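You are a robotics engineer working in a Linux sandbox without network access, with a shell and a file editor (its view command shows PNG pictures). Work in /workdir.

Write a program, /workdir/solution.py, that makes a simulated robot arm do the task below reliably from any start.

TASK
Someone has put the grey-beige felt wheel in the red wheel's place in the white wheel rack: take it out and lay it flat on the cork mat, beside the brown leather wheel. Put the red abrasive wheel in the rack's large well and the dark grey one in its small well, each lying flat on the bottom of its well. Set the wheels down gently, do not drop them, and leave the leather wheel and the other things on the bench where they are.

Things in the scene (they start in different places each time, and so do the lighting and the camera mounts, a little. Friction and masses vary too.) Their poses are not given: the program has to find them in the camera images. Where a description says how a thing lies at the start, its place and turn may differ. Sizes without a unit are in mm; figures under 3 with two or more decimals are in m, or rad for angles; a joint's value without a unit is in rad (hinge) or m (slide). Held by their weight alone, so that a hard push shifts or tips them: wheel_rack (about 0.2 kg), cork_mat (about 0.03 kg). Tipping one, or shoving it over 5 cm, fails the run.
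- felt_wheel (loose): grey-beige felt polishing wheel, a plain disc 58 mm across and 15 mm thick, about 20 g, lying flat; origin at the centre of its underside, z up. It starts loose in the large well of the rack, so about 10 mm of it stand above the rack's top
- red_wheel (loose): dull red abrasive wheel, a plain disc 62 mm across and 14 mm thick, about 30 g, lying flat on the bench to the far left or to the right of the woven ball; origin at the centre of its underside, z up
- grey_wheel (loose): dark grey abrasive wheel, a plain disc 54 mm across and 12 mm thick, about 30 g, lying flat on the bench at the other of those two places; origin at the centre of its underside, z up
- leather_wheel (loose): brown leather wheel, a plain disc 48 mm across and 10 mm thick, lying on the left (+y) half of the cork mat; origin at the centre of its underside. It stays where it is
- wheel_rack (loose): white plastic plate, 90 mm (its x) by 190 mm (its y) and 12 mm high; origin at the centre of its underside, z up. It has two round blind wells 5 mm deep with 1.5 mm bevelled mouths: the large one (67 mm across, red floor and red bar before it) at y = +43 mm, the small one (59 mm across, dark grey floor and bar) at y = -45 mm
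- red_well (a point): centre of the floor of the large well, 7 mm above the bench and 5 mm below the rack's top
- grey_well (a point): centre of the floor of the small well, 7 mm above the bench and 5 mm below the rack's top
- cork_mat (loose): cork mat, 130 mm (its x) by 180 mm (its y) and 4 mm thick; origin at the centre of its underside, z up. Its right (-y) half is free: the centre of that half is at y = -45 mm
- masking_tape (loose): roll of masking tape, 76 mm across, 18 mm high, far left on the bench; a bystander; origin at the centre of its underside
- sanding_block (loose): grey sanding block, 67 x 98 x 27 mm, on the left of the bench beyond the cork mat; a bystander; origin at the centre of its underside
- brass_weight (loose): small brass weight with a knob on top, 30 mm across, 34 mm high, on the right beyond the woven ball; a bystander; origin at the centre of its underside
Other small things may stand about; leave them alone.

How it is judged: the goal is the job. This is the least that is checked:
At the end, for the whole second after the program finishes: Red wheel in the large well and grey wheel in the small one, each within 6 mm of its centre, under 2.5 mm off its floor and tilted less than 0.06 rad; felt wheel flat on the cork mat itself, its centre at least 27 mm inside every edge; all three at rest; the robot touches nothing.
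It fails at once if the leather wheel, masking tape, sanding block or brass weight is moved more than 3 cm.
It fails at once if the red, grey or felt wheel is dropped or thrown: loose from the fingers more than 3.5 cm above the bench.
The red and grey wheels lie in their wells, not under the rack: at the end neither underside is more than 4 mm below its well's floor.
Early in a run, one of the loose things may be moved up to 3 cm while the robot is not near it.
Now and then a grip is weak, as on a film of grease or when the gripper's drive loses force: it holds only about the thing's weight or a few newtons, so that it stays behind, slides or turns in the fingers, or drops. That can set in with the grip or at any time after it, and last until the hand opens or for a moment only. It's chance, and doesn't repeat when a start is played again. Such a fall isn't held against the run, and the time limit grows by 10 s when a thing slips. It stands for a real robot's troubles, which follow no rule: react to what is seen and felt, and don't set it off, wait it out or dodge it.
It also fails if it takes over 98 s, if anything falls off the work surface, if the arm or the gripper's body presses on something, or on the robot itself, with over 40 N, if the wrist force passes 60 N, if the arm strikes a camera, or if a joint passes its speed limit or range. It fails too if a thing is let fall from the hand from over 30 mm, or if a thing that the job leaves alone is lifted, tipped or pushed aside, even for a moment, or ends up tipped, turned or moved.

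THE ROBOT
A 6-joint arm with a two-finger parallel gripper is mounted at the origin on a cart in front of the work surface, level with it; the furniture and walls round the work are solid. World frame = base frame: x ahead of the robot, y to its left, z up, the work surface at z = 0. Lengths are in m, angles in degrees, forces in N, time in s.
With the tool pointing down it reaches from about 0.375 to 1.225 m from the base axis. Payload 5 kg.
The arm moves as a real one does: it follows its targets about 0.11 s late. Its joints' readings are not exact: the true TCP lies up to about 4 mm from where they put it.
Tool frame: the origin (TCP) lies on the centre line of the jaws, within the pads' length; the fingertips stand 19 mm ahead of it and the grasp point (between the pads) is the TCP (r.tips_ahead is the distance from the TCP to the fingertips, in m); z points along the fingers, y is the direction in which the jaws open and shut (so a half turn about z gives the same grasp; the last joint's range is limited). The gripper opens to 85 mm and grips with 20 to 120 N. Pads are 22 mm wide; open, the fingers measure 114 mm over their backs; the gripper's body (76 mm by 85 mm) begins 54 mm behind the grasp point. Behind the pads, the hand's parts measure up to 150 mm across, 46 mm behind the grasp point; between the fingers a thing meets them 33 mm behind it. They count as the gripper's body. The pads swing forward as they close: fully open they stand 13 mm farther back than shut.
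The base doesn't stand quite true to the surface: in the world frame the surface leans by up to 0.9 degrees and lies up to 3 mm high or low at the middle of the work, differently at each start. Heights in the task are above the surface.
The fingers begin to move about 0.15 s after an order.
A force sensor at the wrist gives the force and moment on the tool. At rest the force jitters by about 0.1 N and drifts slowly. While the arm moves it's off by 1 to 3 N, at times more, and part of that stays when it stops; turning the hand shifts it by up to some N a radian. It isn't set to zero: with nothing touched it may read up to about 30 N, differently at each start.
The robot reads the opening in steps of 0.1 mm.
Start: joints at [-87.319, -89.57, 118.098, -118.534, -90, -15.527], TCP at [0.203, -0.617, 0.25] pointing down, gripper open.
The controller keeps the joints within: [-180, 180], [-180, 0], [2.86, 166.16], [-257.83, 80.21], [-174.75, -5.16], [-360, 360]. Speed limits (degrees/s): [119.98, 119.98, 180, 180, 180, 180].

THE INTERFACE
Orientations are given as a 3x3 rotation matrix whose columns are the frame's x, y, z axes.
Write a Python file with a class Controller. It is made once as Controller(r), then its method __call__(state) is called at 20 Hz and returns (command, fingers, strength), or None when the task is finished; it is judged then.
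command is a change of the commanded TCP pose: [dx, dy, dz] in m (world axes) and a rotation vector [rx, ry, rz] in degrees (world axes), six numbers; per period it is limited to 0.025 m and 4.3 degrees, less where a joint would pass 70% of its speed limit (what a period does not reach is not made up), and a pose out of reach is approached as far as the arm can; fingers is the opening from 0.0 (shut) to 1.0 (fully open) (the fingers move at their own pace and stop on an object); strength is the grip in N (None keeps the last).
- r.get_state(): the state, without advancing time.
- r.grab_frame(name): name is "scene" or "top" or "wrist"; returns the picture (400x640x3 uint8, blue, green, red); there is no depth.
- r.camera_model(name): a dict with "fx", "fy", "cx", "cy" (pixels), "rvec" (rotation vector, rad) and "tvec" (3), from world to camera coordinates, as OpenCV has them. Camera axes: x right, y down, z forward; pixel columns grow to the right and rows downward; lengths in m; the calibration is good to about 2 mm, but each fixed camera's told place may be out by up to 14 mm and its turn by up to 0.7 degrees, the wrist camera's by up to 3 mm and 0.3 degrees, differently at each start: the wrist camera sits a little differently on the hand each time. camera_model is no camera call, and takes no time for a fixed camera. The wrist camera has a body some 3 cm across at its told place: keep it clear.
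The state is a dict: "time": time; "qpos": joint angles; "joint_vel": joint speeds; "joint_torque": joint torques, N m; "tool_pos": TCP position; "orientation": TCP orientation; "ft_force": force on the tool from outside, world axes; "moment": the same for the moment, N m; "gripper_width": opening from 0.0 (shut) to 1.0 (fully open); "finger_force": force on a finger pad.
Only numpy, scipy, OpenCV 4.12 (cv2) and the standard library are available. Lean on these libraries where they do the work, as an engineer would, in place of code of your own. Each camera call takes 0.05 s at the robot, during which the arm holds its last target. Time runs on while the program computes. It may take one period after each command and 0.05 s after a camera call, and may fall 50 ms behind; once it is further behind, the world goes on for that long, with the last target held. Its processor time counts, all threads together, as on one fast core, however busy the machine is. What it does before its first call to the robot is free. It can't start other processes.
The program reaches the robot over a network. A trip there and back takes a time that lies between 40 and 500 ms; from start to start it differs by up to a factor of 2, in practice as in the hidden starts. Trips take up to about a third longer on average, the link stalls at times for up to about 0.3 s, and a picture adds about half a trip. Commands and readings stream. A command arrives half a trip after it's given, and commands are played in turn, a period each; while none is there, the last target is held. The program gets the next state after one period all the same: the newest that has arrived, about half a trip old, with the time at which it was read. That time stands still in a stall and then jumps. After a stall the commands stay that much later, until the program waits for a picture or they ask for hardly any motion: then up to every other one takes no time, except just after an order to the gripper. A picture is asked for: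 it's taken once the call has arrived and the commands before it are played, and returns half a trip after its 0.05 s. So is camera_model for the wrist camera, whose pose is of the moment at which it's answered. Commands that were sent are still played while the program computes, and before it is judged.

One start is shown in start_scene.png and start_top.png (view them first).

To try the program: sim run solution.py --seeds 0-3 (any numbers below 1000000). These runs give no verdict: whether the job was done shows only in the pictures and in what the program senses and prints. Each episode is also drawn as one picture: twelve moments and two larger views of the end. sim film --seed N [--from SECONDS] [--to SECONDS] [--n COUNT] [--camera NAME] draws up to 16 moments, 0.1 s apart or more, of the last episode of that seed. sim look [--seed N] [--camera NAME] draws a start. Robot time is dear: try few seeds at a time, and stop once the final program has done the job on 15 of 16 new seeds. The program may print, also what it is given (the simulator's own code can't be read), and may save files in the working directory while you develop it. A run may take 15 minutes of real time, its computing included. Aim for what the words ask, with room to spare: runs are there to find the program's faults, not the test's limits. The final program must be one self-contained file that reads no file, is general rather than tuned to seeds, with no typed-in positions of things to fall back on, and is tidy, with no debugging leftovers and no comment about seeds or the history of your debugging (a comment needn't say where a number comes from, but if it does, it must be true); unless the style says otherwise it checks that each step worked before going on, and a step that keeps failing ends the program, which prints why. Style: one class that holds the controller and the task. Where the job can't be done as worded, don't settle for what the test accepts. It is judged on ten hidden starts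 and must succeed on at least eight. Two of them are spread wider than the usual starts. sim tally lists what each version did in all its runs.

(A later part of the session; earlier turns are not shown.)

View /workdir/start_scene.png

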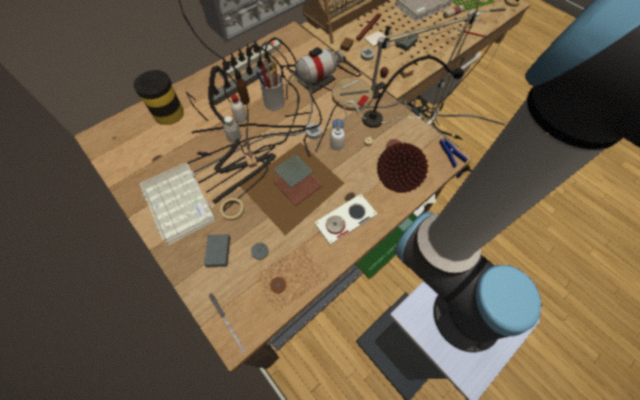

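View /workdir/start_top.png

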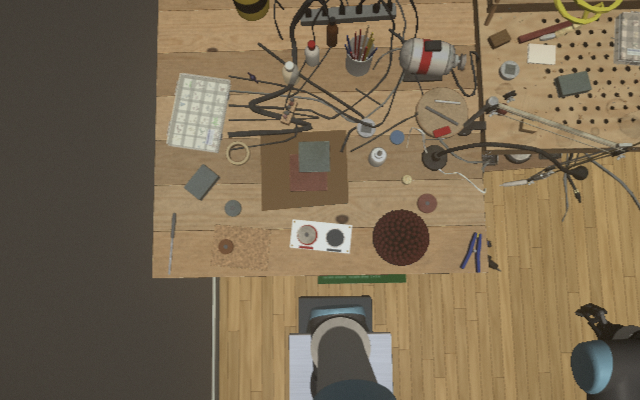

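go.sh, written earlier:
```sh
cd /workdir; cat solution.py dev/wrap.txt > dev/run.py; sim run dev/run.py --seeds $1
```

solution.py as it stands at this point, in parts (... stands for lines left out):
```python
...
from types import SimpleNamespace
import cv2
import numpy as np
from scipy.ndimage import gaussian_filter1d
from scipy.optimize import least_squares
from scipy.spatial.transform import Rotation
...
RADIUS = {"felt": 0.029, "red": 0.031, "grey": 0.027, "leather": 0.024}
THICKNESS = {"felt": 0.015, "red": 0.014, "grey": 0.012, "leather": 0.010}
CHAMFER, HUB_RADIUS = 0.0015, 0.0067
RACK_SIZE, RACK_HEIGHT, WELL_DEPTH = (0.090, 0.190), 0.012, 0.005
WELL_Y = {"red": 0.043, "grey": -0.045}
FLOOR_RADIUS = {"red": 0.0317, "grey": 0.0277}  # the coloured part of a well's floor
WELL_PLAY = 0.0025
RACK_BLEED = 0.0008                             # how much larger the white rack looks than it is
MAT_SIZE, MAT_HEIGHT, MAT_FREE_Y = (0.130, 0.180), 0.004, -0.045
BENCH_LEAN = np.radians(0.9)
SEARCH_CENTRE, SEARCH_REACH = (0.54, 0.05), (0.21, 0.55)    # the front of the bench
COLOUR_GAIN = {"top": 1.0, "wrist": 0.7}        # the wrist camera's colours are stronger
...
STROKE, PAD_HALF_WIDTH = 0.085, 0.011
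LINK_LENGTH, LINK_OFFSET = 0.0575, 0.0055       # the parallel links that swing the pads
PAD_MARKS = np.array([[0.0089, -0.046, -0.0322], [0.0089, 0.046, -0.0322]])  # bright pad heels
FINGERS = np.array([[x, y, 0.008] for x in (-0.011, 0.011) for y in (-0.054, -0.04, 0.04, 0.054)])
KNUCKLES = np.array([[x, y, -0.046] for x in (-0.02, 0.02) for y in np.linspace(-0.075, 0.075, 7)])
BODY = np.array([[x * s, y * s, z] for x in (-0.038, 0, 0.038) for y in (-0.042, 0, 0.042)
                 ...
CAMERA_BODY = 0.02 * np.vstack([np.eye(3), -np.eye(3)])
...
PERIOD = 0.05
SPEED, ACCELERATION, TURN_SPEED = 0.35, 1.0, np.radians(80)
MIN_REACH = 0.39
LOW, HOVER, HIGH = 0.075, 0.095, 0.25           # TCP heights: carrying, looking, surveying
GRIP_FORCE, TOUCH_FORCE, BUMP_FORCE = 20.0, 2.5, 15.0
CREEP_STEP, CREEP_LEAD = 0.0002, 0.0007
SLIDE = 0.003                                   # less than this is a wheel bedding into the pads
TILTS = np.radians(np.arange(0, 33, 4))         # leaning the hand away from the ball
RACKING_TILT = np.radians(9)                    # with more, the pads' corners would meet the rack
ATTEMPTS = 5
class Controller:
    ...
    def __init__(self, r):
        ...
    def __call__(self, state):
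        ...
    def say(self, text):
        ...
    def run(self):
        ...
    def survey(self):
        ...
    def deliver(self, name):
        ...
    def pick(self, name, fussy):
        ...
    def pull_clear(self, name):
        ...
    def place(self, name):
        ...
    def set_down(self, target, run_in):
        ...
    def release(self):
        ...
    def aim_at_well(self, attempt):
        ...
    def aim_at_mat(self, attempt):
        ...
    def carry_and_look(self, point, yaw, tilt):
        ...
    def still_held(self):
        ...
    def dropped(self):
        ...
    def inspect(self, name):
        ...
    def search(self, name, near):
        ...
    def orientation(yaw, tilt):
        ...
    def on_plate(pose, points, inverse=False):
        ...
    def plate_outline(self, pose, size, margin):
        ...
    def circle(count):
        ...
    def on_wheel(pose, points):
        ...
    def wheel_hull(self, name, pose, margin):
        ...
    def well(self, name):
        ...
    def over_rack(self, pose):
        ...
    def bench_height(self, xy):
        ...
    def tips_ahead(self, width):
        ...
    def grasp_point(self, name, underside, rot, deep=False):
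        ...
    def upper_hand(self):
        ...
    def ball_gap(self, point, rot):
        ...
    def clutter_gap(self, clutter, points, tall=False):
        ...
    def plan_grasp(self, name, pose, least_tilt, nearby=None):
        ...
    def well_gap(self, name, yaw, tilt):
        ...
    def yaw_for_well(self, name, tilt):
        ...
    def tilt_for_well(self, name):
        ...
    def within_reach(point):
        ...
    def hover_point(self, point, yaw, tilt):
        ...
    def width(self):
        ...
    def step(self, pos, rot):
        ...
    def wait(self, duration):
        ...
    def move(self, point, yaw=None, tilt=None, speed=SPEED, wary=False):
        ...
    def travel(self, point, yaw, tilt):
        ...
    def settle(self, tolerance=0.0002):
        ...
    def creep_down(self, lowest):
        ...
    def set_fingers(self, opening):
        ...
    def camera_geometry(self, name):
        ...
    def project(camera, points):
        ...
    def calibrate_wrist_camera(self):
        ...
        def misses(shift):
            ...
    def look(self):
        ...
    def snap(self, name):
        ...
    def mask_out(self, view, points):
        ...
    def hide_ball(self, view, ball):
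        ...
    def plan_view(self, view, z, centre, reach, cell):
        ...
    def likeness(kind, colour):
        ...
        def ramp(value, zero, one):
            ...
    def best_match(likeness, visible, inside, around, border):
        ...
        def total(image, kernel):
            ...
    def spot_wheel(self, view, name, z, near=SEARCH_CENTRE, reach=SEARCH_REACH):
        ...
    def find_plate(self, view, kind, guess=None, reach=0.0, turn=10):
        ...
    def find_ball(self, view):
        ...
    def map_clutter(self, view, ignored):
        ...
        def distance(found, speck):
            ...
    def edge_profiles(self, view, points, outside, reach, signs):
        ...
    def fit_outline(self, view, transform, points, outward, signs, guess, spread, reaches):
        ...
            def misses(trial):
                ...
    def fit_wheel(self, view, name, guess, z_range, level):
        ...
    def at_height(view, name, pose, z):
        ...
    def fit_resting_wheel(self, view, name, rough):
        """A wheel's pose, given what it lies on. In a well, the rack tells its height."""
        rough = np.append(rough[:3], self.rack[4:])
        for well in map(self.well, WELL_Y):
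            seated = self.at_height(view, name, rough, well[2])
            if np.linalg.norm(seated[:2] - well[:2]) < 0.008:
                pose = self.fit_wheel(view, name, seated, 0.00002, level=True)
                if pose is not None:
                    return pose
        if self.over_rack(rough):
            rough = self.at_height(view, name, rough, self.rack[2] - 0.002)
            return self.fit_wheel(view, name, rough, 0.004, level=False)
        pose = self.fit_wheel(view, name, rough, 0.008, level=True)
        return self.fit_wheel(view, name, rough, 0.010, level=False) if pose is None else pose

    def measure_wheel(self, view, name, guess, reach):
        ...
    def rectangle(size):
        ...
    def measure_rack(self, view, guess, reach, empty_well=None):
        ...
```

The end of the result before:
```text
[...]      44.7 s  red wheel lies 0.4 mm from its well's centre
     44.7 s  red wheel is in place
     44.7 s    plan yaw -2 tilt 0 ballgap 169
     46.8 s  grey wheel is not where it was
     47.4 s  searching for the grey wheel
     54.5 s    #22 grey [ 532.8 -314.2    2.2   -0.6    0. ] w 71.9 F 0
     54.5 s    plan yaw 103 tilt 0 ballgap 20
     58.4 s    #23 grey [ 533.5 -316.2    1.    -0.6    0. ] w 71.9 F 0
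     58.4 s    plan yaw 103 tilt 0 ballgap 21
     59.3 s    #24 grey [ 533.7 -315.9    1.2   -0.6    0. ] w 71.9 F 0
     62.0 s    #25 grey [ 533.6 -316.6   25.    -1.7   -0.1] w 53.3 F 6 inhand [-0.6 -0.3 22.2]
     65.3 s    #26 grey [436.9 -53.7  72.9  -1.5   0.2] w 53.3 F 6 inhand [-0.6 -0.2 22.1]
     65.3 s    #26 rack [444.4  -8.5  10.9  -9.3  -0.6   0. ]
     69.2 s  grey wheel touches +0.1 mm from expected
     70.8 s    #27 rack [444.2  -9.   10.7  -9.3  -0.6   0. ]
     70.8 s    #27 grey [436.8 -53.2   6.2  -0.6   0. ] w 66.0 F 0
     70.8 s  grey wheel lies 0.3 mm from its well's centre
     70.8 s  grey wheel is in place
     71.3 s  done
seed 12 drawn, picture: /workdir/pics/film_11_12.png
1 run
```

```bash
cd /workdir; cat -n solution.py | sed -n 1,345p; awk 'length>105{print FILENAME": "FNR": "length}' solution.py; python3 -m pyflakes solution.py
```

```bash
cd /workdir; cat -n solution.py | sed -n '345,760p'
```

```text
     1	"""Move the felt wheel from the rack to the cork mat, then rack the two abrasive wheels.
     2	
     3	The top camera tells roughly where things are. The wrist camera, calibrated against the
     4	fingers, measures each thing just before the hand goes to it. Wheels are set down by touch,
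     5	and every step is checked by sight. Units: m, rad, N, s.
     6	"""
     7	from types import SimpleNamespace
     8	
     9	import cv2
    10	import numpy as np
    11	from scipy.ndimage import gaussian_filter1d
    12	from scipy.optimize import least_squares
    13	from scipy.spatial.transform import Rotation
    14	
    15	# The things. A wheel's pose is (x, y, z of its underside's centre, lean about x, lean about y).
    16	RADIUS = {"felt": 0.029, "red": 0.031, "grey": 0.027, "leather": 0.024}
    17	THICKNESS = {"felt": 0.015, "red": 0.014, "grey": 0.012, "leather": 0.010}
    18	CHAMFER, HUB_RADIUS = 0.0015, 0.0067
    19	RACK_SIZE, RACK_HEIGHT, WELL_DEPTH = (0.090, 0.190), 0.012, 0.005
    20	WELL_Y = {"red": 0.043, "grey": -0.045}
    21	FLOOR_RADIUS = {"red": 0.0317, "grey": 0.0277}  # the coloured part of a well's floor
    22	WELL_PLAY = 0.0025
    23	RACK_BLEED = 0.0008                             # how much larger the white rack looks than it is
    24	MAT_SIZE, MAT_HEIGHT, MAT_FREE_Y = (0.130, 0.180), 0.004, -0.045
    25	BENCH_LEAN = np.radians(0.9)
    26	SEARCH_CENTRE, SEARCH_REACH = (0.54, 0.05), (0.21, 0.55)    # the front of the bench
    27	COLOUR_GAIN = {"top": 1.0, "wrist": 0.7}        # the wrist camera's colours are stronger
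    28	
    29	# The hand, in the tool frame.
    30	STROKE, PAD_HALF_WIDTH = 0.085, 0.011
    31	LINK_LENGTH, LINK_OFFSET = 0.0575, 0.0055       # the parallel links that swing the pads
    32	PAD_MARKS = np.array([[0.0089, -0.046, -0.0322], [0.0089, 0.046, -0.0322]])  # bright pad heels
    33	FINGERS = np.array([[x, y, 0.008] for x in (-0.011, 0.011) for y in (-0.054, -0.04, 0.04, 0.054)])
    34	KNUCKLES = np.array([[x, y, -0.046] for x in (-0.02, 0.02) for y in np.linspace(-0.075, 0.075, 7)])
    35	BODY = np.array([[x * s, y * s, z] for x in (-0.038, 0, 0.038) for y in (-0.042, 0, 0.042)
    36	                 for z, s in ((-0.054, 1), (-0.08, 1), (-0.11, 1), (-0.15, 1.25))])
    37	CAMERA_BODY = 0.02 * np.vstack([np.eye(3), -np.eye(3)])
    38	
    39	# Motion.
    40	PERIOD = 0.05
    41	SPEED, ACCELERATION, TURN_SPEED = 0.35, 1.0, np.radians(80)
    42	MIN_REACH = 0.39
    43	LOW, HOVER, HIGH = 0.075, 0.095, 0.25           # TCP heights: carrying, looking, surveying
    44	GRIP_FORCE, TOUCH_FORCE, BUMP_FORCE = 20.0, 2.5, 15.0
    45	CREEP_STEP, CREEP_LEAD = 0.0002, 0.0007
    46	SLIDE = 0.003                                   # less than this is a wheel bedding into the pads
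    47	TILTS = np.radians(np.arange(0, 33, 4))         # leaning the hand away from the ball
    48	RACKING_TILT = np.radians(9)                    # with more, the pads' corners would meet the rack
    49	ATTEMPTS = 5
    50	
    51	
    52	class Controller:
    53	    """The task runs as a generator that yields one pose change per period."""
    54	
    55	    def __init__(self, r):
    56	        self.r = r
    57	        self.state = None
    58	        self.pos = self.rot = None      # the commanded TCP pose
    59	        self.yaw = self.tilt = 0.0      # the same orientation as angles
    60	        self.opening = STROKE
    61	        self.camera = None              # the wrist camera, in the tool frame
    62	        self.bench_colour = {}          # per camera
    63	        self.clutter = None             # the top camera's view of what stands about
    64	        self.ball = self.rack = self.mat = None
    65	        self.wheels = {}                # where each wheel was last seen
    66	        self.held = None                # the wheel in the hand: its underside, the tilt that levels it
    67	        self.home = self.top_shift = None
    68	        self.task = self.run()
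    69	        cv2.setNumThreads(1)
    70	
    71	    def __call__(self, state):
    72	        self.state = state
    73	        try:
    74	            command = next(self.task)
    75	        except StopIteration:
    76	            return None
    77	        except RuntimeError as error:
    78	            self.say(f"giving up: {error}")
    79	            return None
    80	        return command, self.opening / STROKE, GRIP_FORCE
    81	
    82	    def say(self, text):
    83	        print(f"{self.state['time']:5.1f} s  {text}")
    84	
    85	    # ------------------------------------------------------------------ the task
    86	
    87	    def run(self):
    88	        self.pos = np.array(self.state["tool_pos"])
    89	        self.rot = np.array(self.state["orientation"])
    90	        self.yaw = np.arctan2(self.rot[1, 0], self.rot[0, 0])
    91	        self.home = (self.pos.copy(), self.yaw)
    92	        self.calibrate_wrist_camera()
    93	        yield from self.survey()
    94	        left_first = sorted(WELL_Y, key=lambda name: -self.wheels[name][1])
    95	        for name in ["felt"] + left_first:
    96	            yield from self.deliver(name)
    97	        yield from self.move(self.pos + [0, 0, 0.03])
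    98	        self.say("done")
    99	
   100	    def survey(self):
   101	        """Find everything from above, then pin it to the robot's frame with the wrist camera."""
   102	        for _ in range(ATTEMPTS):
   103	            top = self.snap("top")
   104	            ball = self.find_ball(top)
   105	            rack = self.find_plate(top, "rack")
   106	            leather = self.spot_wheel(top, "leather", MAT_HEIGHT)
   107	            if not (ball is None or rack is None or leather is None):
   108	                break
   109	            yield from self.wait(0.2)
   110	        else:
   111	            raise RuntimeError("the top camera does not show the rack, the leather wheel and the ball")
   112	        self.hide_ball(top, ball)
   113	        self.mask_out(top, self.plate_outline(rack, RACK_SIZE, 0.008))
   114	        seen = {name: self.spot_wheel(top, name, 0.0) for name in WELL_Y}
   115	
   116	        between = (rack[:2] + ball[:2]) / 2
   117	        yield from self.move(self.within_reach([between[0], between[1], HIGH]), yaw=0.0)
   118	        for _ in range(ATTEMPTS):
   119	            view = yield from self.look()
   120	            self.ball = self.find_ball(view)
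   121	            self.rack = self.measure_rack(view, rack, 0.07)
   122	            if self.ball is not None and self.rack is not None:
   123	                break
   124	            yield from self.move(self.pos + [0.01, 0, 0.02])
   125	        else:
   126	            raise RuntimeError("the wrist camera does not show the rack and the ball")
   127	
   128	        self.top_shift = np.append(self.ball[:2] - ball[:2], 0.0)
   129	        flat = [self.wheel_hull(name, pose, 0.008) for name, pose in seen.items() if pose is not None]
   130	        self.clutter = self.map_clutter(top, flat)
   131	        self.clutter.centre = top.centre + self.top_shift
   132	        self.mat = np.append(leather[:3] + self.top_shift + [0, MAT_FREE_Y, 0], 0.0)
   133	        self.wheels["felt"] = np.append(self.well("red"), [0, 0])
   134	        for name, pose in seen.items():
   135	            if pose is None:
   136	                yield from self.search(name, self.ball[:2] - [0, 1.5 * self.ball[2]])
   137	            else:
   138	                self.wheels[name] = pose + np.append(self.top_shift, [0, 0])
   139	
   140	    def deliver(self, name):
   141	        """Bring one wheel to its place, starting over from wherever it lies if that goes wrong."""
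   142	        for attempt in range(ATTEMPTS):
   143	            if (yield from self.pick(name, fussy=attempt < 2)):
   144	                if self.held.deep:
   145	                    yield from self.pull_clear(name)
   146	                    continue
   147	                yield from self.place(name)
   148	            if (yield from self.inspect(name)):
   149	                self.say(f"{name} wheel is in place")
   150	                return
   151	        raise RuntimeError(f"the {name} wheel is not in place after {ATTEMPTS} attempts")
   152	
   153	    def pick(self, name, fussy):
   154	        """Grip a wheel by its rim and lift it a little. True if it is held.
   155	
   156	        If `fussy`, a wheel that slides or turns as it is lifted is put back to be taken anew.
   157	        """
   158	        self.opening = 2 * RADIUS[name] + 0.018
   159	        least_tilt = self.tilt_for_well(name)
   160	        grasp = self.plan_grasp(name, self.wheels[name], least_tilt)
   161	        yield from self.travel(self.hover_point(*grasp), *grasp[1:])
   162	        view = yield from self.look()
   163	        pose = self.measure_wheel(view, name, self.wheels[name], 0.06)
   164	        if pose is None:
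   165	            self.say(f"{name} wheel is not where it was")
   166	            return False
   167	        self.wheels[name] = pose
   168	        harmless = [self.wheel_hull(name, pose, 0.003)]
   169	        if self.over_rack(pose):
   170	            harmless.append(self.plate_outline(self.rack, RACK_SIZE, 0.006))
   171	        point, yaw, tilt = self.plan_grasp(name, pose, least_tilt, self.map_clutter(view, harmless))
   172	        if self.ball_gap(point, self.orientation(yaw, tilt)) < 0.002:
   173	            raise RuntimeError(f"the {name} wheel is too close to the ball for the hand")
   174	        if abs(yaw - self.yaw) > 0.2 or abs(tilt - self.tilt) > 0.1:
   175	            yield from self.travel(self.hover_point(point, yaw, tilt), yaw, tilt)
   176	        yield from self.move(point + [0, 0, 0.028], yaw, tilt)
   177	
   178	        view = yield from self.look()
   179	        close = self.fit_resting_wheel(view, name, pose)
   180	        if close is None:
   181	            self.say(f"{name} wheel is not clear to see from close by")
   182	            return False
   183	        close[2] = min(close[2], pose[2] + 0.001)       # too deep a grip is the lesser evil
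   184	        self.wheels[name] = pose = close
   185	        deep = tilt > max(RACKING_TILT, least_tilt + 0.01) and not self.over_rack(pose)
   186	        if not (yield from self.move(self.grasp_point(name, pose[:3], self.rot, deep),
   187	                                     speed=0.05, wary=True)):
   188	            self.say(f"the fingers met something beside the {name} wheel")
   189	            return False
   190	        yield from self.settle(0.0004)
   191	        yield from self.set_fingers(2 * RADIUS[name] - 0.012)
   192	        if abs(self.width() - 2 * RADIUS[name]) > 0.005 or self.state["finger_force"] < GRIP_FORCE / 3:
   193	            self.say(f"no firm grip on the {name} wheel")
   194	            return False
   195	
   196	        gripped = self.rot.T @ (pose[:3] - self.pos)
   197	        level_tilt = tilt + (pose[3:] - self.rack[4:]) @ self.rot[:2, 1]
   198	        self.held = SimpleNamespace(name=name, point=gripped, tilt=level_tilt, deep=deep)
   199	        yield from self.move(self.pos + [0, 0, 0.008 if deep else 0.025], speed=0.06)
   200	        if not (yield from self.still_held()):
   201	            return False
   202	        if fussy and (self.held.point[2] - gripped[2] > SLIDE or abs(self.held.tilt - level_tilt) > 0.15):
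   203	            self.say(f"{name} wheel has slid in the fingers: putting it back")
   204	            yield from self.set_down(pose[:3], 0.005)
   205	            yield from self.release()
   206	            return False
   207	        return True
   208	
   209	    def pull_clear(self, name):
   210	        """Move a wheel from under the ball's overhang to where an upright hand can take it."""
   211	        start = self.wheels[name][:3]
   212	        away = np.arctan2(*(start - self.ball)[1::-1])
   213	        spots = [np.append(self.ball[:2] + (self.ball[2] + 0.056) * np.array([np.cos(a), np.sin(a)]),
   214	                           start[2]) for a in away + np.radians([0, 7, -7, 14, -14, 21, -21])]
   215	        nearest = min(start[0], self.ball[0]) - 0.005       # no closer to the bench's front edge
   216	        spot = max(spots, key=lambda spot: (spot[0] > nearest,
   217	                                            min(self.clutter_gap(self.clutter, spot[None]), 0.07)))
   218	        self.say(f"pulling the {name} wheel clear of the ball")
   219	        yield from self.set_down(spot, 0.003)
   220	        yield from self.release()
   221	
   222	    def place(self, name):
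   223	        """Carry the held wheel to its place, set it down by touch and let go."""
   224	        for attempt in range(ATTEMPTS):
   225	            target = yield from (self.aim_at_mat if name == "felt" else self.aim_at_well)(attempt)
   226	            if target is not None:
   227	                doubt = BENCH_LEAN * np.linalg.norm(target - self.rack[:3])
   228	                run_in = 0.003 + doubt if name == "felt" else WELL_DEPTH + 0.0012
   229	                above = yield from self.set_down(target, run_in)
   230	                if above is not None and (name == "felt" or above < 0.0022):
   231	                    yield from self.release()
   232	                elif self.held is not None:
   233	                    self.say(f"{name} wheel did not come to rest where it should")
   234	                    yield from self.move(self.pos + [0, 0, 0.02], speed=0.06)
   235	            if self.held is None:
   236	                return
   237	        raise RuntimeError(f"the {name} wheel cannot be set down in its place")
   238	
   239	    def set_down(self, target, run_in):
   240	        """Lower the held wheel on to a point, the last `run_in` by feel.
   241	
   242	        Returns how far above the point it touched, or None if it did not.
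   243	        """
   244	        held = self.held
   245	        point = target - self.orientation(self.yaw, held.tilt) @ held.point
   246	        above = min(0.016, max(self.pos[2] - point[2], run_in))
   247	        yield from self.move(point + [0, 0, above], tilt=held.tilt, speed=SPEED if above > 0.01 else 0.08)
   248	        if self.held is not None:
   249	            yield from self.move(point + [0, 0, run_in], speed=0.04, wary=True)
   250	        if self.held is None or not (yield from self.creep_down(point[2] - 0.012)):
   251	            return None
   252	        self.say(f"{held.name} wheel touches {(self.pos[2] - point[2]) * 1000:+.1f} mm from expected")
   253	        return self.pos[2] - point[2]
   254	
   255	    def release(self):
   256	        if self.held is not None:
   257	            name, point, self.held = self.held.name, self.held.point, None
   258	            self.wheels[name] = np.append(self.pos + self.rot @ point, [0, 0])
   259	            yield from self.set_fingers(2 * RADIUS[name] + 0.012)
   260	
   261	    def aim_at_well(self, attempt):
   262	        """Hover at the held wheel's well; return the centre of its floor, freshly measured."""
   263	        name, tilt = self.held.name, self.held.tilt
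   264	        if self.well_gap(name, self.yaw_for_well(name, tilt), tilt) < 0.004:
   265	            tilt = self.held.tilt = self.tilt_for_well(name)
   266	        yaw = self.yaw_for_well(name, tilt)
   267	        point = self.hover_point(self.well(name), yaw, tilt) + [0, 0, 0.015 * attempt]
   268	        view = yield from self.carry_and_look(point, yaw, tilt)
   269	        if view is None:
   270	            return None
   271	        rack = self.measure_rack(view, self.rack, 0.04, empty_well=name)
   272	        if rack is None:
   273	            self.say("the rack is not clear to see")
   274	            return None
   275	        moved = np.linalg.norm(rack[:2] - self.rack[:2]) > 0.008
   276	        self.rack = rack
   277	        self.held.tilt = self.held.tilt if self.well_gap(name, yaw, self.held.tilt) > 0.004 else tilt
   278	        return None if moved else self.well(name)
   279	
   280	    def aim_at_mat(self, attempt):
   281	        """Hover short of the mat, so that the felt wheel does not hide it; return the free spot."""
   282	        self.mat[2] = self.bench_height(self.mat[:2]) + MAT_HEIGHT
   283	        yaw, tilt = self.mat[3] + np.pi / 2, self.held.tilt
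   284	        point = self.on_plate(self.mat, [0, -0.085, 0])
   285	        point[2] = HOVER + 0.035 + 0.02 * attempt
   286	        view = yield from self.carry_and_look(point, yaw, tilt)
   287	        if view is None:
   288	            return None
   289	        mat = self.find_plate(view, "mat", self.mat, 0.06, turn=30)
   290	        if mat is None:
   291	            self.say("the mat is not clear to see")
   292	            return None
   293	        moved = np.linalg.norm(mat[:2] - self.mat[:2]) > 0.025 or abs(mat[3] - self.mat[3]) > 0.35
   294	        self.mat = mat
   295	        if moved:
   296	            return None
   297	        spot = self.on_plate(mat, [0, MAT_FREE_Y, 0])
   298	        leather = self.spot_wheel(view, "leather", mat[2], mat[:2], 0.09)
   299	        if leather is not None:
   300	            away = spot[:2] - leather[:2]
   301	            distance = np.linalg.norm(away)
   302	            spot[:2] += away / distance * np.clip(0.07 - distance, 0, 0.012)
   303	        return spot
   304	
   305	    def carry_and_look(self, point, yaw, tilt):
   306	        """Travel with the wheel. Return the view from there, or None if the wheel was lost."""
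   307	        yield from self.travel(point, yaw, tilt)
   308	        if self.held is None:
   309	            return None
   310	        return (yield from self.still_held())
   311	
   312	    def still_held(self):
   313	        """Measure how the wheel sits in the hand. Return the view, or None if it is not there."""
   314	        view = yield from self.look()
   315	        if self.dropped():
   316	            return None
   317	        held = self.held
   318	        lean = (held.tilt - self.tilt) * self.rot[:2, 1]
   319	        expected = np.append(self.pos + self.rot @ held.point, lean)
   320	        pose = self.fit_wheel(view, held.name, expected, 0.006, level=False)
   321	        if pose is None:
   322	            self.say(f"{held.name} wheel is felt in the hand but is not clear to see")
   323	            pose = expected
   324	        elif abs(pose[2] - expected[2]) < SLIDE:
   325	            pose = self.at_height(view, held.name, pose, expected[2])
   326	        held.point = self.rot.T @ (pose[:3] - self.pos)
   327	        level_tilt = self.tilt + pose[3:] @ self.rot[:2, 1]
   328	        if abs(level_tilt - held.tilt) > 0.07:
   329	            self.say(f"{held.name} wheel has turned in the fingers")
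   330	            held.tilt = float(np.clip(level_tilt, -0.15, max(held.tilt, 0.3)))
   331	        self.mask_out(view, self.wheel_hull(held.name, pose, 0.002))
   332	        return view
   333	
   334	    def dropped(self):
   335	        """True if no wheel is held (any longer): the fingers close in when it slips out."""
   336	        if self.held is not None and self.width() < 2 * RADIUS[self.held.name] - 0.005:
   337	            self.say(f"{self.held.name} wheel slipped out")
   338	            where = self.state["tool_pos"]
   339	            self.wheels[self.held.name] = np.array([where[0], where[1], 0.005, 0, 0])
   340	            self.held = None
   341	        return self.held is None
   342	
   343	    def inspect(self, name):
   344	        """Back off and find the wheel again. True if it lies in its place."""
   345	        if self.width() < 2 * RADIUS[name] + 0.008:
solution.py: 202: 106
solution.py: 247: 106
solution.py: 425: 109
solution.py: 804: 106
solution.py: 891: 108
solution.py: 959: 108
```

```text
   345	        if self.width() < 2 * RADIUS[name] + 0.008:
   346	            yield from self.set_fingers(2 * RADIUS[name] + 0.018)
   347	        pose = None
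   348	        if np.linalg.norm(self.wheels[name][:2] - self.pos[:2]) < 0.06:
   349	            yield from self.move([self.pos[0], self.pos[1], max(self.pos[2], HOVER)])
   350	            view = yield from self.look()
   351	            pose = self.measure_wheel(view, name, self.wheels[name], 0.07)
   352	        if pose is None:
   353	            yield from self.search(name, self.wheels[name][:2])
   354	            return False
   355	        self.wheels[name] = pose
   356	        if name == "felt":
   357	            self.mask_out(view, self.wheel_hull(name, pose, 0.002))
   358	            mat = self.find_plate(view, "mat", self.mat, 0.03)
   359	            self.mat = self.mat if mat is None else mat
   360	            local = self.on_plate(self.mat, pose[:3], inverse=True)
   361	            margin = np.min(np.array(MAT_SIZE) / 2 - np.abs(local[:2]))
   362	            return margin > 0.033 and abs(local[2]) < 0.008 and np.hypot(*pose[3:]) < 0.06
   363	        error = pose[:3] - self.well(name)
   364	        self.say(f"{name} wheel lies {np.hypot(*error[:2]) * 1000:.1f} mm from its well's centre")
   365	        return np.hypot(*error[:2]) < WELL_PLAY and error[2] < 0.0015
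   366	
   367	    def search(self, name, near):
   368	        """Look for a wheel from high above `near`, then with the top camera and the arm aside."""
   369	        self.say(f"searching for the {name} wheel")
   370	        for _ in range(2):
   371	            yield from self.travel(self.within_reach([near[0], near[1], HIGH]), self.yaw, 0.0)
   372	            view = yield from self.look()
   373	            pose = self.measure_wheel(view, name, np.array([near[0], near[1], 0.004, 0, 0]), 0.25)
   374	            if pose is not None:
   375	                self.wheels[name] = pose
   376	                return
   377	            yield from self.travel(*self.home, 0.0)
   378	            yield from self.settle(0.002)
   379	            top = self.snap("top")
   380	            top.centre = top.centre + self.top_shift
   381	            self.hide_ball(top, self.ball)
   382	            self.mask_out(top, self.well("grey") + self.circle(24) * 0.036)
   383	            pose = self.spot_wheel(top, name, 0.004)
   384	            if pose is None:
   385	                break
   386	            near = pose[:2]
   387	        raise RuntimeError(f"the {name} wheel is nowhere to be seen")
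   388	
   389	    # ------------------------------------------------------------------ geometry and planning
   390	
   391	    @staticmethod
   392	    def orientation(yaw, tilt):
   393	        """Fingers down, the camera on the side `yaw`, the hand leaning that way by `tilt`."""
   394	        return Rotation.from_euler("ZY", [yaw, tilt]).as_matrix() @ np.diag([1.0, -1.0, -1.0])
   395	
   396	    @staticmethod
   397	    def on_plate(pose, points, inverse=False):
   398	        """Plate to world. A plate's pose: centre of its top, yaw and, if known, its two leans."""
   399	        rot = Rotation.from_rotvec([0, 0, pose[3]])
   400	        if len(pose) > 4:
   401	            rot = Rotation.from_rotvec([pose[4], pose[5], 0]) * rot
   402	        return rot.inv().apply(points - pose[:3]) if inverse else rot.apply(points) + pose[:3]
   403	
   404	    def plate_outline(self, pose, size, margin):
   405	        x, y = np.array(size) / 2 + margin
   406	        return self.on_plate(pose, [[-x, -y, 0], [x, -y, 0], [x, y, 0], [-x, y, 0]])
   407	
   408	    @staticmethod
   409	    def circle(count):
   410	        angles = np.linspace(0, 2 * np.pi, count, endpoint=False)
   411	        return np.column_stack([np.cos(angles), np.sin(angles), np.zeros(count)])
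   412	
   413	    @staticmethod
   414	    def on_wheel(pose, points):
   415	        return Rotation.from_rotvec([pose[3], pose[4], 0]).apply(points) + pose[:3]
   416	
   417	    def wheel_hull(self, name, pose, margin):
   418	        rim = self.circle(24) * (RADIUS[name] + margin)
   419	        return self.on_wheel(pose, np.vstack([rim, rim + [0, 0, THICKNESS[name]]]))
   420	
   421	    def well(self, name):
   422	        return self.on_plate(self.rack, [0, WELL_Y[name], -WELL_DEPTH])
   423	
   424	    def over_rack(self, pose):
   425	        return np.all(np.abs(self.on_plate(self.rack, pose[:3], inverse=True)[:2]) < np.array(RACK_SIZE) / 2)
   426	
   427	    def bench_height(self, xy):
   428	        """The bench's height at a place, from the rack's height and lean."""
   429	        dx, dy = xy - self.rack[:2]
   430	        return self.rack[2] - RACK_HEIGHT + dy * self.rack[4] - dx * self.rack[5]
   431	
   432	    def tips_ahead(self, width):
   433	        """How far the fingertips stand ahead of the TCP at an opening."""
   434	        reach = np.sqrt(LINK_LENGTH ** 2 - (np.array([width / 2, 0]) - LINK_OFFSET) ** 2)
   435	        return self.r.tips_ahead + reach[0] - reach[1]
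   436	
   437	    def grasp_point(self, name, underside, rot, deep=False):
   438	        """The TCP for a grip that, unless `deep`, leaves free the part that goes into a well."""
   439	        free = 0.002 if deep else WELL_DEPTH + (0.001 if name == "grey" else 0.002)
   440	        height = min(free + PAD_HALF_WIDTH * abs(rot[2, 0]), THICKNESS[name] - 0.0045)
   441	        return underside + [0, 0, height] - rot[:, 2] * self.tips_ahead(2 * RADIUS[name])
   442	
   443	    def upper_hand(self):
   444	        return np.vstack([KNUCKLES, BODY, self.camera.centre + CAMERA_BODY])
   445	
   446	    def ball_gap(self, point, rot):
   447	        """The hand's least distance from the ball, at this pose and anywhere straight above it."""
   448	        offset = point + np.vstack([FINGERS, self.upper_hand()]) @ rot.T - self.ball
   449	        offset[:, 2] = np.maximum(offset[:, 2], 0)
   450	        return np.linalg.norm(offset, axis=1).min() - self.ball[2]
   451	
   452	    def clutter_gap(self, clutter, points, tall=False):
   453	        """The least distance of the points from the lines of sight to things (or just tall ones)."""
   454	        distance = clutter.from_tall if tall else clutter.from_any
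   455	        pixels, depth = self.project(clutter, points)
   456	        u, v = np.clip(np.rint(pixels), 0, np.array(distance.shape[::-1]) - 1).astype(int).T
   457	        return np.min(distance[v, u] * depth / clutter.matrix[0, 0])
   458	
   459	    def plan_grasp(self, name, pose, least_tilt, nearby=None):
   460	        """Choose the (TCP, yaw, tilt) that keeps the hand clear of the ball and the clutter."""
   461	        liked = self.yaw if nearby else self.rack[3] + np.pi / 2
   462	        yaws = liked + np.radians(np.arange(-360, 360, 7.5))
   463	        wanted, weights = np.array([0.010, 0.022, 0.012, 0.025]), [10000, 300, 3000, 800]
   464	        best = (np.inf, None)
   465	        for tilt in TILTS[TILTS >= least_tilt]:
   466	            if best[0] < 100 * tilt:
   467	                break
   468	            for yaw in yaws[(yaws > -2.8) & (yaws < 3.5)]:
   469	                rot = self.orientation(yaw, tilt)
   470	                point = self.grasp_point(name, pose[:3], rot)
   471	                ball = self.ball_gap(point, rot)
   472	                gaps = [ball, ball, self.clutter_gap(nearby or self.clutter, point + FINGERS @ rot.T),
   473	                        self.clutter_gap(self.clutter, point + self.upper_hand() @ rot.T, tall=True)]
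   474	                cost = np.clip(wanted - gaps, 0, None) @ weights + 100 * tilt + 3 * abs(yaw - liked)
   475	                if cost < best[0]:
   476	                    best = (cost, (point, yaw, tilt))
   477	        return best[1]
   478	
   479	    def well_gap(self, name, yaw, tilt):
   480	        rot = self.orientation(yaw, tilt)
   481	        return self.ball_gap(self.grasp_point(name, self.well(name), rot), rot)
   482	
   483	    def yaw_for_well(self, name, tilt):
   484	        """The jaws across the rack, turned a little if that gives room at the ball."""
   485	        yaws = self.rack[3] + np.radians([90, 80, 100, 70, 110])
   486	        return max(yaws, key=lambda yaw: min(self.well_gap(name, yaw, tilt), 0.012))
   487	
   488	    def tilt_for_well(self, name):
   489	        """The least tilt with which the hand clears the ball at the wheel's well."""
   490	        for tilt in TILTS[:5]:
   491	            if name == "felt" or self.well_gap(name, self.yaw_for_well(name, tilt), tilt) > 0.010:
   492	                break
   493	        return tilt
   494	
   495	    @staticmethod
   496	    def within_reach(point):
   497	        point = np.array(point, float)
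   498	        point[:2] *= max(1.0, MIN_REACH / np.hypot(*point[:2]))
   499	        return point
   500	
   501	    def hover_point(self, point, yaw, tilt):
   502	        hover = self.within_reach([point[0], point[1], HOVER])
   503	        while self.ball_gap(hover, self.orientation(yaw, tilt)) < 0.012:
   504	            hover[2] += 0.01
   505	        return hover
   506	
   507	    # ------------------------------------------------------------------ motion
   508	
   509	    def width(self):
   510	        return self.state["gripper_width"] * STROKE
   511	
   512	    def step(self, pos, rot):
   513	        turn = Rotation.from_matrix(rot @ self.rot.T).as_rotvec(degrees=True)
   514	        command = np.append(pos - self.pos, turn)
   515	        self.pos, self.rot = pos, rot
   516	        return command
   517	
   518	    def wait(self, duration):
   519	        for _ in range(round(duration / PERIOD)):
   520	            yield np.zeros(6)
   521	
   522	    def move(self, point, yaw=None, tilt=None, speed=SPEED, wary=False):
   523	        """A smooth straight move. A wary one gives way and returns False if the hand bumps."""
   524	        start = np.append(self.pos, [self.yaw, self.tilt])
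   525	        span = np.append(point, [self.yaw if yaw is None else yaw,
   526	                                 self.tilt if tilt is None else tilt]) - start
   527	        length, turn = np.linalg.norm(span[:3]), np.linalg.norm(span[3:])
   528	        cruise = max(length / speed, turn / TURN_SPEED, 0.2)
   529	        ramp = max(0.2, length / cruise / ACCELERATION, turn / cruise / 4.0)
   530	        pace = np.convolve(np.ones(int(np.ceil(cruise / PERIOD))), np.ones(round(ramp / PERIOD)))
   531	        rest_force = self.state["ft_force"]
   532	        for share in np.cumsum(pace) / pace.sum():
   533	            *pos, self.yaw, self.tilt = start + share * span
   534	            yield self.step(np.array(pos), self.orientation(self.yaw, self.tilt))
   535	            self.dropped()
   536	            if wary and np.linalg.norm(self.state["ft_force"] - rest_force) > BUMP_FORCE:
   537	                yield self.step(self.state["tool_pos"] + [0, 0, 0.002], self.rot)
   538	                return False
   539	        return True
   540	
   541	    def travel(self, point, yaw, tilt):
   542	        """Go to a pose: low where the way is seen to be free, otherwise above the ball's height."""
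   543	        start = np.array([self.pos[0], self.pos[1], max(self.pos[2], LOW)])
   544	        ball, clutter = [], []
   545	        for share in np.linspace(0, 1, 25):
   546	            pos = start + share * (point - start)
   547	            rot = self.orientation(self.yaw + share * (yaw - self.yaw),
   548	                                   self.tilt + share * (tilt - self.tilt))
   549	            ball.append(self.ball_gap(pos, rot))
   550	            hand = pos + np.vstack([FINGERS, self.upper_hand()]) @ rot.T
   551	            clutter.append(self.clutter_gap(self.clutter, hand, tall=True))
   552	        free = (min(ball) > min(0.025, ball[0], ball[-1]) - 0.002
   553	                and min(clutter) > max(min(0.015, clutter[0], clutter[-1]), 0) - 0.004)
   554	        end = np.array(point, float)
   555	        if not free:
   556	            start[2] = max(start[2], 2 * self.ball[2] + 0.05)
   557	            end[2] = max(end[2], 2 * self.ball[2] + 0.05)
   558	        carrying = self.held is not None
   559	        for waypoint, turn in ((start, (None, None)), (end, (yaw, tilt)), (point, (None, None))):
   560	            if carrying and self.held is None:
   561	                return
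   562	            if turn[0] is not None or np.linalg.norm(waypoint - self.pos) > 0.001:
   563	                yield from self.move(waypoint, *turn)
   564	
   565	    def settle(self, tolerance=0.0002):
   566	        """Wait for the arm to arrive, making up any motion that the controller cut short."""
   567	        goal, rot = self.pos, self.rot
   568	        for _ in range(ATTEMPTS):
   569	            for _ in range(round(1.5 / PERIOD)):
   570	                turn = Rotation.from_matrix(self.state["orientation"] @ rot.T).magnitude()
   571	                if max(np.linalg.norm(self.state["tool_pos"] - goal), 0.2 * turn) < tolerance:
   572	                    return
   573	                yield np.zeros(6)
   574	            self.pos, self.rot = np.array(self.state["tool_pos"]), np.array(self.state["orientation"])
   575	            yield from self.move(goal, speed=0.03)
   576	        raise RuntimeError("the arm does not reach its target")
   577	
   578	    def creep_down(self, lowest):
   579	        """Descend until something is felt. True on a touch, with the hand left resting lightly.
   580	
   581	        The target never leads the last reading by more than CREEP_LEAD, which bounds the
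   582	        contact force however late the readings come.
   583	        """
   584	        yield from self.settle(0.0004)
   585	        yield from self.wait(0.1)
   586	        rest_force = self.state["ft_force"][2]
   587	        for _ in range(round(12 / PERIOD)):
   588	            z = self.state["tool_pos"][2]
   589	            if self.dropped() or z < lowest:
   590	                break
   591	            if self.state["ft_force"][2] - rest_force > TOUCH_FORCE:
   592	                yield self.step(np.array([self.pos[0], self.pos[1], z]), self.rot)
   593	                return True
   594	            target = min(self.pos[2], max(self.pos[2] - CREEP_STEP, z - CREEP_LEAD))
   595	            yield self.step(np.array([self.pos[0], self.pos[1], target]), self.rot)
   596	        return False
   597	
   598	    def set_fingers(self, opening):
   599	        """Order an opening, and wait until the fingers have got there or stopped on something."""
   600	        self.opening = opening
   601	        start = last = self.width()
   602	        changed = self.state["time"]
   603	        for _ in range(round(2.0 / PERIOD)):
   604	            yield np.zeros(6)
   605	            if abs(self.width() - last) > 0.0003:
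   606	                last, changed = self.width(), self.state["time"]
   607	            stopped = abs(last - start) > 0.002 and self.state["time"] - changed > 0.12
   608	            if stopped or abs(self.width() - opening) < 0.001:
   609	                return
   610	
   611	    # ------------------------------------------------------------------ cameras
   612	
   613	    def camera_geometry(self, name):
   614	        model = self.r.camera_model(name)
   615	        rot = cv2.Rodrigues(np.array(model["rvec"], float))[0].T
   616	        matrix = np.array([[model["fx"], 0, model["cx"]], [0, model["fy"], model["cy"]], [0, 0, 1]])
   617	        return SimpleNamespace(matrix=matrix, rot=rot, centre=-rot @ np.ravel(model["tvec"]))
   618	
   619	    @staticmethod
   620	    def project(camera, points):
   621	        local = (points - camera.centre) @ camera.rot
   622	        return (local / local[:, 2:]) @ camera.matrix[:2].T, local[:, 2]
   623	
   624	    def calibrate_wrist_camera(self):
   625	        """Correct the camera's told place on the hand by where it sees the open pads' heels."""
   626	        camera = self.camera_geometry("wrist")
   627	        camera.centre = self.rot.T @ (camera.centre - self.pos)
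   628	        camera.rot = self.rot.T @ camera.rot
   629	        self.camera, told = camera, camera.centre
   630	        whiteness = self.r.grab_frame("wrist").min(axis=2).astype(np.float32)
   631	        marks = []
   632	        for pixel in self.project(camera, PAD_MARKS)[0]:
   633	            patch = cv2.getRectSubPix(whiteness, (61, 61), tuple(pixel))
   634	            patch = cv2.resize(patch, None, fx=4, fy=4, interpolation=cv2.INTER_LINEAR)
   635	            bright = patch > 0.75 * np.percentile(patch[50:-50, 50:-50], 99)
   636	            _, _, stats, centres = cv2.connectedComponentsWithStats(bright.astype(np.uint8))
   637	            offsets = [(centre + 0.5) / 4 - 30.5 for centre, area
   638	                       in zip(centres[1:], stats[1:, cv2.CC_STAT_AREA] / 16) if 50 < area < 250]
   639	            if offsets:
   640	                marks.append(pixel + min(offsets, key=np.linalg.norm))
   641	
   642	        def misses(shift):
   643	            camera.centre = told + shift
   644	            return (self.project(camera, PAD_MARKS)[0] - marks).ravel()
   645	
   646	        fit = least_squares(misses, np.zeros(3), x_scale=0.001) if len(marks) == 2 else None
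   647	        if fit is None or np.abs(fit.x).max() > 0.006 or np.abs(fit.fun).max() > 2.5:
   648	            self.say("the pads are not clear to see: the wrist camera's told place is used")
   649	            camera.centre = told
   650	        else:
   651	            camera.centre = told + fit.x
   652	
   653	    def look(self):
   654	        yield from self.settle()
   655	        return self.snap("wrist")
   656	
   657	    def snap(self, name):
   658	        """Take a picture. Its `colour` is log green, log red/green and log green/blue, less the
   659	        bench's; `visible` is zero where the hand is in the way."""
   660	        image = self.r.grab_frame(name).astype(np.float32)
   661	        self.state = self.r.get_state()
   662	        pos, rot = self.state["tool_pos"], self.state["orientation"]
   663	        if name == "wrist":
   664	            view = SimpleNamespace(matrix=self.camera.matrix, rot=rot @ self.camera.rot,
   665	                                   centre=pos + rot @ self.camera.centre)
   666	        else:
   667	            view = self.camera_geometry(name)
   668	        view.image = image
   669	        view.visible = np.ones(image.shape[:2], np.uint8)
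   670	        if name == "wrist":
   671	            half, tip = self.width() / 2, self.tips_ahead(self.width())
   672	            for side in (-1, 1):
   673	                for x, ys, zs in ((0.013, (half - 0.002, half + 0.011), (tip + 0.001, tip - 0.04)),
   674	                                  (0.016, (half + 0.004, half + 0.018), (tip - 0.012, tip - 0.04)),
   675	                                  (0.021, (half - 0.008, half + 0.036), (tip - 0.04, -0.07))):
   676	                    box = np.array([[sx * x, side * y, z] for sx in (-1, 1) for y in ys for z in zs])
   677	                    self.mask_out(view, pos + box @ rot.T)
   678	        blue, green, red = cv2.split(cv2.log(cv2.GaussianBlur(image, (0, 0), 0.8) + 4))
   679	        gain = COLOUR_GAIN[name]
   680	        view.colour = cv2.merge([green, (red - green) * gain, (green - blue) * gain])
   681	        colour, visible, _ = self.plan_view(view, 0.0, SEARCH_CENTRE, SEARCH_REACH, 0.005)
   682	        samples = colour[visible > 0]
   683	        if name not in self.bench_colour:
   684	            self.bench_colour[name] = np.median(samples, axis=0)
   685	        likeness = np.abs(samples[:, 1:] - self.bench_colour[name][1:]).sum(axis=1)
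   686	        bench = samples[likeness < 0.12]
   687	        view.colour -= np.median(bench, axis=0) if len(bench) > 50 else self.bench_colour[name]
   688	        return view
   689	
   690	    def mask_out(self, view, points):
   691	        pixels = np.rint(self.project(view, points)[0]).astype(np.int32)
   692	        cv2.fillConvexPoly(view.visible, cv2.convexHull(pixels), 0)
   693	
   694	    def hide_ball(self, view, ball):
   695	        across = self.circle(32) @ np.linalg.svd([ball - view.centre])[2][[1, 2, 0]]
   696	        self.mask_out(view, ball + across * (ball[2] + 0.003))
   697	
   698	    def plan_view(self, view, z, centre, reach, cell):
   699	        """The picture laid on the plane at height z: (colour, visible, the first cell's xy)."""
   700	        corner = np.array(centre) - reach
   701	        size = tuple(np.ceil(2 * np.broadcast_to(reach, 2) / cell).astype(int).tolist())
   702	        to_plane = np.column_stack([[cell, 0, 0], [0, cell, 0], np.append(corner, z) - view.centre])
   703	        homography = view.matrix @ view.rot.T @ to_plane
   704	        colour = cv2.warpPerspective(view.colour, homography, size,
   705	                                     flags=cv2.WARP_INVERSE_MAP | cv2.INTER_LINEAR)
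   706	        visible = cv2.warpPerspective(view.visible, homography, size,
   707	                                      flags=cv2.WARP_INVERSE_MAP | cv2.INTER_NEAREST)
   708	        return colour, visible.astype(np.float32), corner
   709	
   710	    # ------------------------------------------------------------------ finding things
   711	
   712	    @staticmethod
   713	    def likeness(kind, colour):
   714	        """How much each pixel looks like a kind of thing, from 0 to 1."""
   715	        def ramp(value, zero, one):
   716	            return np.clip((value - zero) / (one - zero), 0, 1)
   717	
   718	        light, red, yellow = np.moveaxis(colour, -1, 0)
   719	        pale = ramp(-red - yellow, 0.10, 0.22) * ramp(red, 0.0, -0.05)
   720	        if kind == "red":
   721	            return (ramp(red - yellow, 0.08, 0.18) * ramp(red, 0.03, 0.08) * ramp(red, 0.65, 0.5)
   722	                    * ramp(light, -1.2, -1.0))
   723	        if kind == "grey":
   724	            return (pale * ramp(light, 0.1, 0.0) * ramp(light, -0.7, -0.5)
   725	                    * ramp(red + yellow, -1.2, -0.55))
   726	        if kind == "felt":
   727	            return pale * ramp(light, -0.25, -0.15) * ramp(light, 0.35, 0.25)
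   728	        if kind == "leather":
   729	            return ramp(red, 0.06, 0.12) * ramp(light, -0.25, -0.4) * ramp(yellow, -0.08, 0.0)
   730	        if kind == "rack":
   731	            return pale * ramp(light, 0.05, 0.2)
   732	        # Cork has the colour of the wood, but its grain runs in all directions.
   733	        grain = np.sqrt(np.abs(cv2.cornerMinEigenVal(light.copy(), 3)))
   734	        return ramp(cv2.medianBlur(grain, 3), 0.018, 0.038)
   735	
   736	    @staticmethod
   737	    def best_match(likeness, visible, inside, around, border):
   738	        """Where, `border` cells or more within the map, a shape is most alike inside and unlike
   739	        around: (score, cell)."""
   740	        def total(image, kernel):
   741	            return cv2.filter2D(image, -1, kernel / np.float32(kernel.sum()),
   742	                                borderType=cv2.BORDER_CONSTANT)
   743	
   744	        score = 0
   745	        for sign, kernel in ((1, inside.astype(np.float32)), (-1, around.astype(np.float32))):
   746	            share = total(visible, kernel)
   747	            mean = total(likeness * visible, kernel) / np.maximum(share, 0.35)
   748	            score = score + sign * mean - np.clip(0.35 - share, 0, 1) * 3
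   749	        _, best, _, cell = cv2.minMaxLoc(score[border:-border, border:-border])
   750	        return best, np.add(cell, border)
   751	
   752	    def spot_wheel(self, view, name, z, near=SEARCH_CENTRE, reach=SEARCH_REACH):
   753	        """A wheel's rough pose, by its colour and size, supposing its underside is at height z."""
   754	        cell, radius = 0.0015, RADIUS[name]
   755	        colour, visible, corner = self.plan_view(view, z + THICKNESS[name], near,
   756	                                                 np.add(reach, 28 * cell), cell)
   757	        distance = np.hypot(*np.mgrid[-28:29, -28:29]) * cell
   758	        inside = (distance > radius / 2) & (distance < radius)
   759	        around = (distance > radius) & (distance < radius + 0.008)
   760	        score, at = self.best_match(self.likeness(name, colour), visible, inside, around, 28)
```

```bash
cd /workdir; python3 - <<'E'
s=open('solution.py').read()
def R(a,b):
    global s
    assert s.count(a)==1,(s.count(a),a)
    s=s.replace(a,b)
R("CREEP_STEP, CREEP_LEAD = 0.0002, 0.0007\n","""CREEP_STEP, CREEP_LEAD = 0.0002, 0.0008
RUN_IN = 0.0095                                 # from here by feel: the pads still clear a fallen wheel
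SQUEEZE = 0.0075                                # how far below a wheel's width the fingers are ordered
""")
R("self.set_fingers(2 * RADIUS[name] - 0.012)","self.set_fingers(2 * RADIUS[name] - SQUEEZE)")
R("self.width() < 2 * RADIUS[self.held.name] - 0.005","self.width() < 2 * RADIUS[self.held.name] - 0.7 * SQUEEZE")
R("""        if fussy and (self.held.point[2] - gripped[2] > SLIDE or abs(self.held.tilt - level_tilt) > 0.15):
""","""        slid = self.held.point[2] - gripped[2] > SLIDE or abs(self.held.tilt - level_tilt) > 0.15
        if fussy and slid:
""")
R("self.set_down(pose[:3], 0.005)","self.set_down(pose[:3], 0.003 if deep else RUN_IN)")
R("""                doubt = BENCH_LEAN * np.linalg.norm(target - self.rack[:3])
                run_in = 0.003 + doubt if name == "felt" else WELL_DEPTH + 0.0012
                above = yield from self.set_down(target, run_in)
""","""                doubt = BENCH_LEAN / 2 * np.linalg.norm(target - self.rack[:3])
                above = yield from self.set_down(target, RUN_IN + doubt)
""")
R("""        above = min(0.016, max(self.pos[2] - point[2], run_in))
        yield from self.move(point + [0, 0, above], tilt=held.tilt, speed=SPEED if above > 0.01 else 0.08)
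""","""        above = np.clip(self.pos[2] - point[2], run_in, run_in + 0.01)
        speed = 0.15 if above > 0.01 else 0.08
        yield from self.move(point + [0, 0, above], tilt=held.tilt, speed=speed)
""")
R("""        name, tilt = self.held.name, self.held.tilt
        if self.well_gap(name, self.yaw_for_well(name, tilt), tilt) < 0.004:
            tilt = self.held.tilt = self.tilt_for_well(name)
""","""        name, tilt = self.held.name, self.racking_tilt()
""")
R("        self.held.tilt = self.held.tilt if self.well_gap(name, yaw, self.held.tilt) > 0.004 else tilt\n","        self.held.tilt = self.racking_tilt()\n")
R("""    @staticmethod
    def within_reach""",'''    def racking_tilt(self):
        """The tilt that levels the held wheel, unless the hand would then meet the ball."""
        name, tilt = self.held.name, self.held.tilt
        clear = self.well_gap(name, self.yaw_for_well(name, tilt), tilt) > 0.004
        return tilt if clear else self.tilt_for_well(name)

    @staticmethod
    def within_reach''')
R('''        """A smooth straight move. A wary one gives way and returns False if the hand bumps."""
''','''        """A smooth straight move. It backs off and returns False if the wheel is lost on the way
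        down or, being `wary`, if the hand bumps into something."""
''')
R("""        rest_force = self.state["ft_force"]
        for share""","""        rest_force = self.state["ft_force"]
        lowering = self.held is not None and span[2] < 0 and span[2] + self.pos[2] < LOW
        for share""")
R("""            self.dropped()
            if wary and np.linalg.norm(self.state["ft_force"] - rest_force) > BUMP_FORCE:
                yield self.step(self.state["tool_pos"] + [0, 0, 0.002], self.rot)
                return False
""","""            lost = self.dropped() and lowering
            if lost or wary and np.linalg.norm(self.state["ft_force"] - rest_force) > BUMP_FORCE:
                rise = np.clip(self.state["tool_pos"][2] + 0.002 - self.pos[2], 0, 0.01)
                yield self.step(self.pos + [0, 0, rise], self.rot)
                return False
""")
R("""        return np.all(np.abs(self.on_plate(self.rack, pose[:3], inverse=True)[:2]) < np.array(RACK_SIZE) / 2)
""","""        local = self.on_plate(self.rack, pose[:3], inverse=True)
        return np.all(np.abs(local[:2]) < np.array(RACK_SIZE) / 2)
""")
R("""            rough = self.at_height(view, name, rough, self.rack[2] - 0.002)
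            return self.fit_wheel(view, name, rough, 0.004, level=False)
        pose = self.fit_wheel(view, name, rough, 0.008, level=True)
        return self.fit_wheel(view, name, rough, 0.010, level=False) if pose is None else pose
""","""            tries = [(self.rack[2] - 0.002, 0.004, False), (self.rack[2] + 0.006, 0.004, False)]
        else:
            tries = [(rough[2], 0.008, True), (rough[2], 0.010, False)]
        for z, z_range, level in tries:
            pose = self.fit_wheel(view, name, self.at_height(view, name, rough, z), z_range, level)
            if pose is not None:
                return pose
        return None
""")
R("""        if self.over_rack(rough):
            tries""","""        if self.over_rack(rough):       # on a well's rim, or on the other wheel
            tries""")
open('solution.py','w').write(s)
E
bash dev/go.sh 101 | grep -v plan
```

```text
seed 101: ran (50.87 s, 1.6 s of it while the program computed)
  peaks (forces smoothed over 0.04 s; joint_speed as a share of its limit): {'wrist_N': 10.68, 'joint_speed': 0.41}
  printed:
      3.7 s    #1 rack [457.3 144.8   6.9   2.9  -0.2  -0. ]
      6.0 s    #2 rack [462.  143.9   6.1   2.8  -0.2  -0. ]
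      6.0 s    #2 felt [458.9 188.8   0.9  -0.2  -0. ] w 76.0 F 0
      7.0 s    #3 felt [459.  189.1   0.9  -0.2  -0. ] w 76.0 F 0
      9.8 s    #4 felt [459.1 188.4  24.1  -1.6  -0.5] w 55.3 F 21 inhand [-0.7  0.  23. ]
     11.3 s    #5 felt [411.4 275.8 106.8  -1.6  -0.5] w 55.3 F 21 inhand [-0.8  0.  23.2]
     11.3 s    #5 mat [419.4 369.6  -2.9   6. ]
     16.8 s  felt wheel touches -0.1 mm from expected
     18.3 s    #6 felt [423.9 323.8  -4.   -0.2  -0. ] w 70.0 F 0
     18.3 s    #6 mat [419.4 369.6  -2.9   6. ]
     18.3 s  felt wheel is in place
     19.6 s    #7 grey [567.2 319.8  -6.1  -0.2  -0. ] w 71.9 F 0
     20.5 s    #8 grey [567.2 320.4  -5.9  -0.2  -0. ] w 71.9 F 0
     23.0 s    #9 grey [567.2 319.5  17.2  -1.9  -0.7] w 52.4 F 21 inhand [-0.9 -0.1 22.9]
     24.9 s    #10 grey [464.2  97.9  72.   -2.   -0.6] w 52.4 F 21 inhand [-1.  -0.1 23. ]
     24.9 s    #10 rack [461.3 143.6   6.2   2.9  -0.8  -0. ]
     29.6 s  grey wheel touches +0.4 mm from expected
     31.0 s    #11 rack [461.4 143.3   6.2   3.   -0.8  -0.7]
     31.0 s    #11 grey [463.5  97.9   1.9  -0.8  -0.7] w 66.0 F 0
     31.0 s  grey wheel lies 0.4 mm from its well's centre
     31.0 s  grey wheel is in place
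     35.0 s    #12 red [ 514.8 -288.9   -2.4   -0.8   -0.7] w 80.0 F 0
     36.4 s    #13 red [ 515.3 -288.8   -2.1   -0.8   -0.7] w 80.0 F 0
     39.0 s    #14 red [ 514.3 -287.5   20.8    0.6   -0.1] w 60.2 F 22 inhand [-0.1 -0.1 24. ]
     43.1 s    #15 red [459.3 182.5  71.   -0.5   0.1] w 60.2 F 22 inhand [-0.3 -0.1 24.3]
     43.1 s    #15 rack [462.5 143.8   7.6   3.   -0.9  -0.7]
     47.6 s  red wheel touches +0.5 mm from expected
     49.0 s    #16 rack [462.4 143.7   7.3   3.   -1.   -0.7]
     49.0 s    #16 red [460.3 185.5   1.6  -1.   -0.7] w 74.1 F 0
     49.0 s  red wheel lies 1.1 mm from its well's centre
     49.0 s  red wheel is in place
     49.5 s  done
seed 101 drawn, picture: /workdir/pics/film_12_101.png
1 run
```

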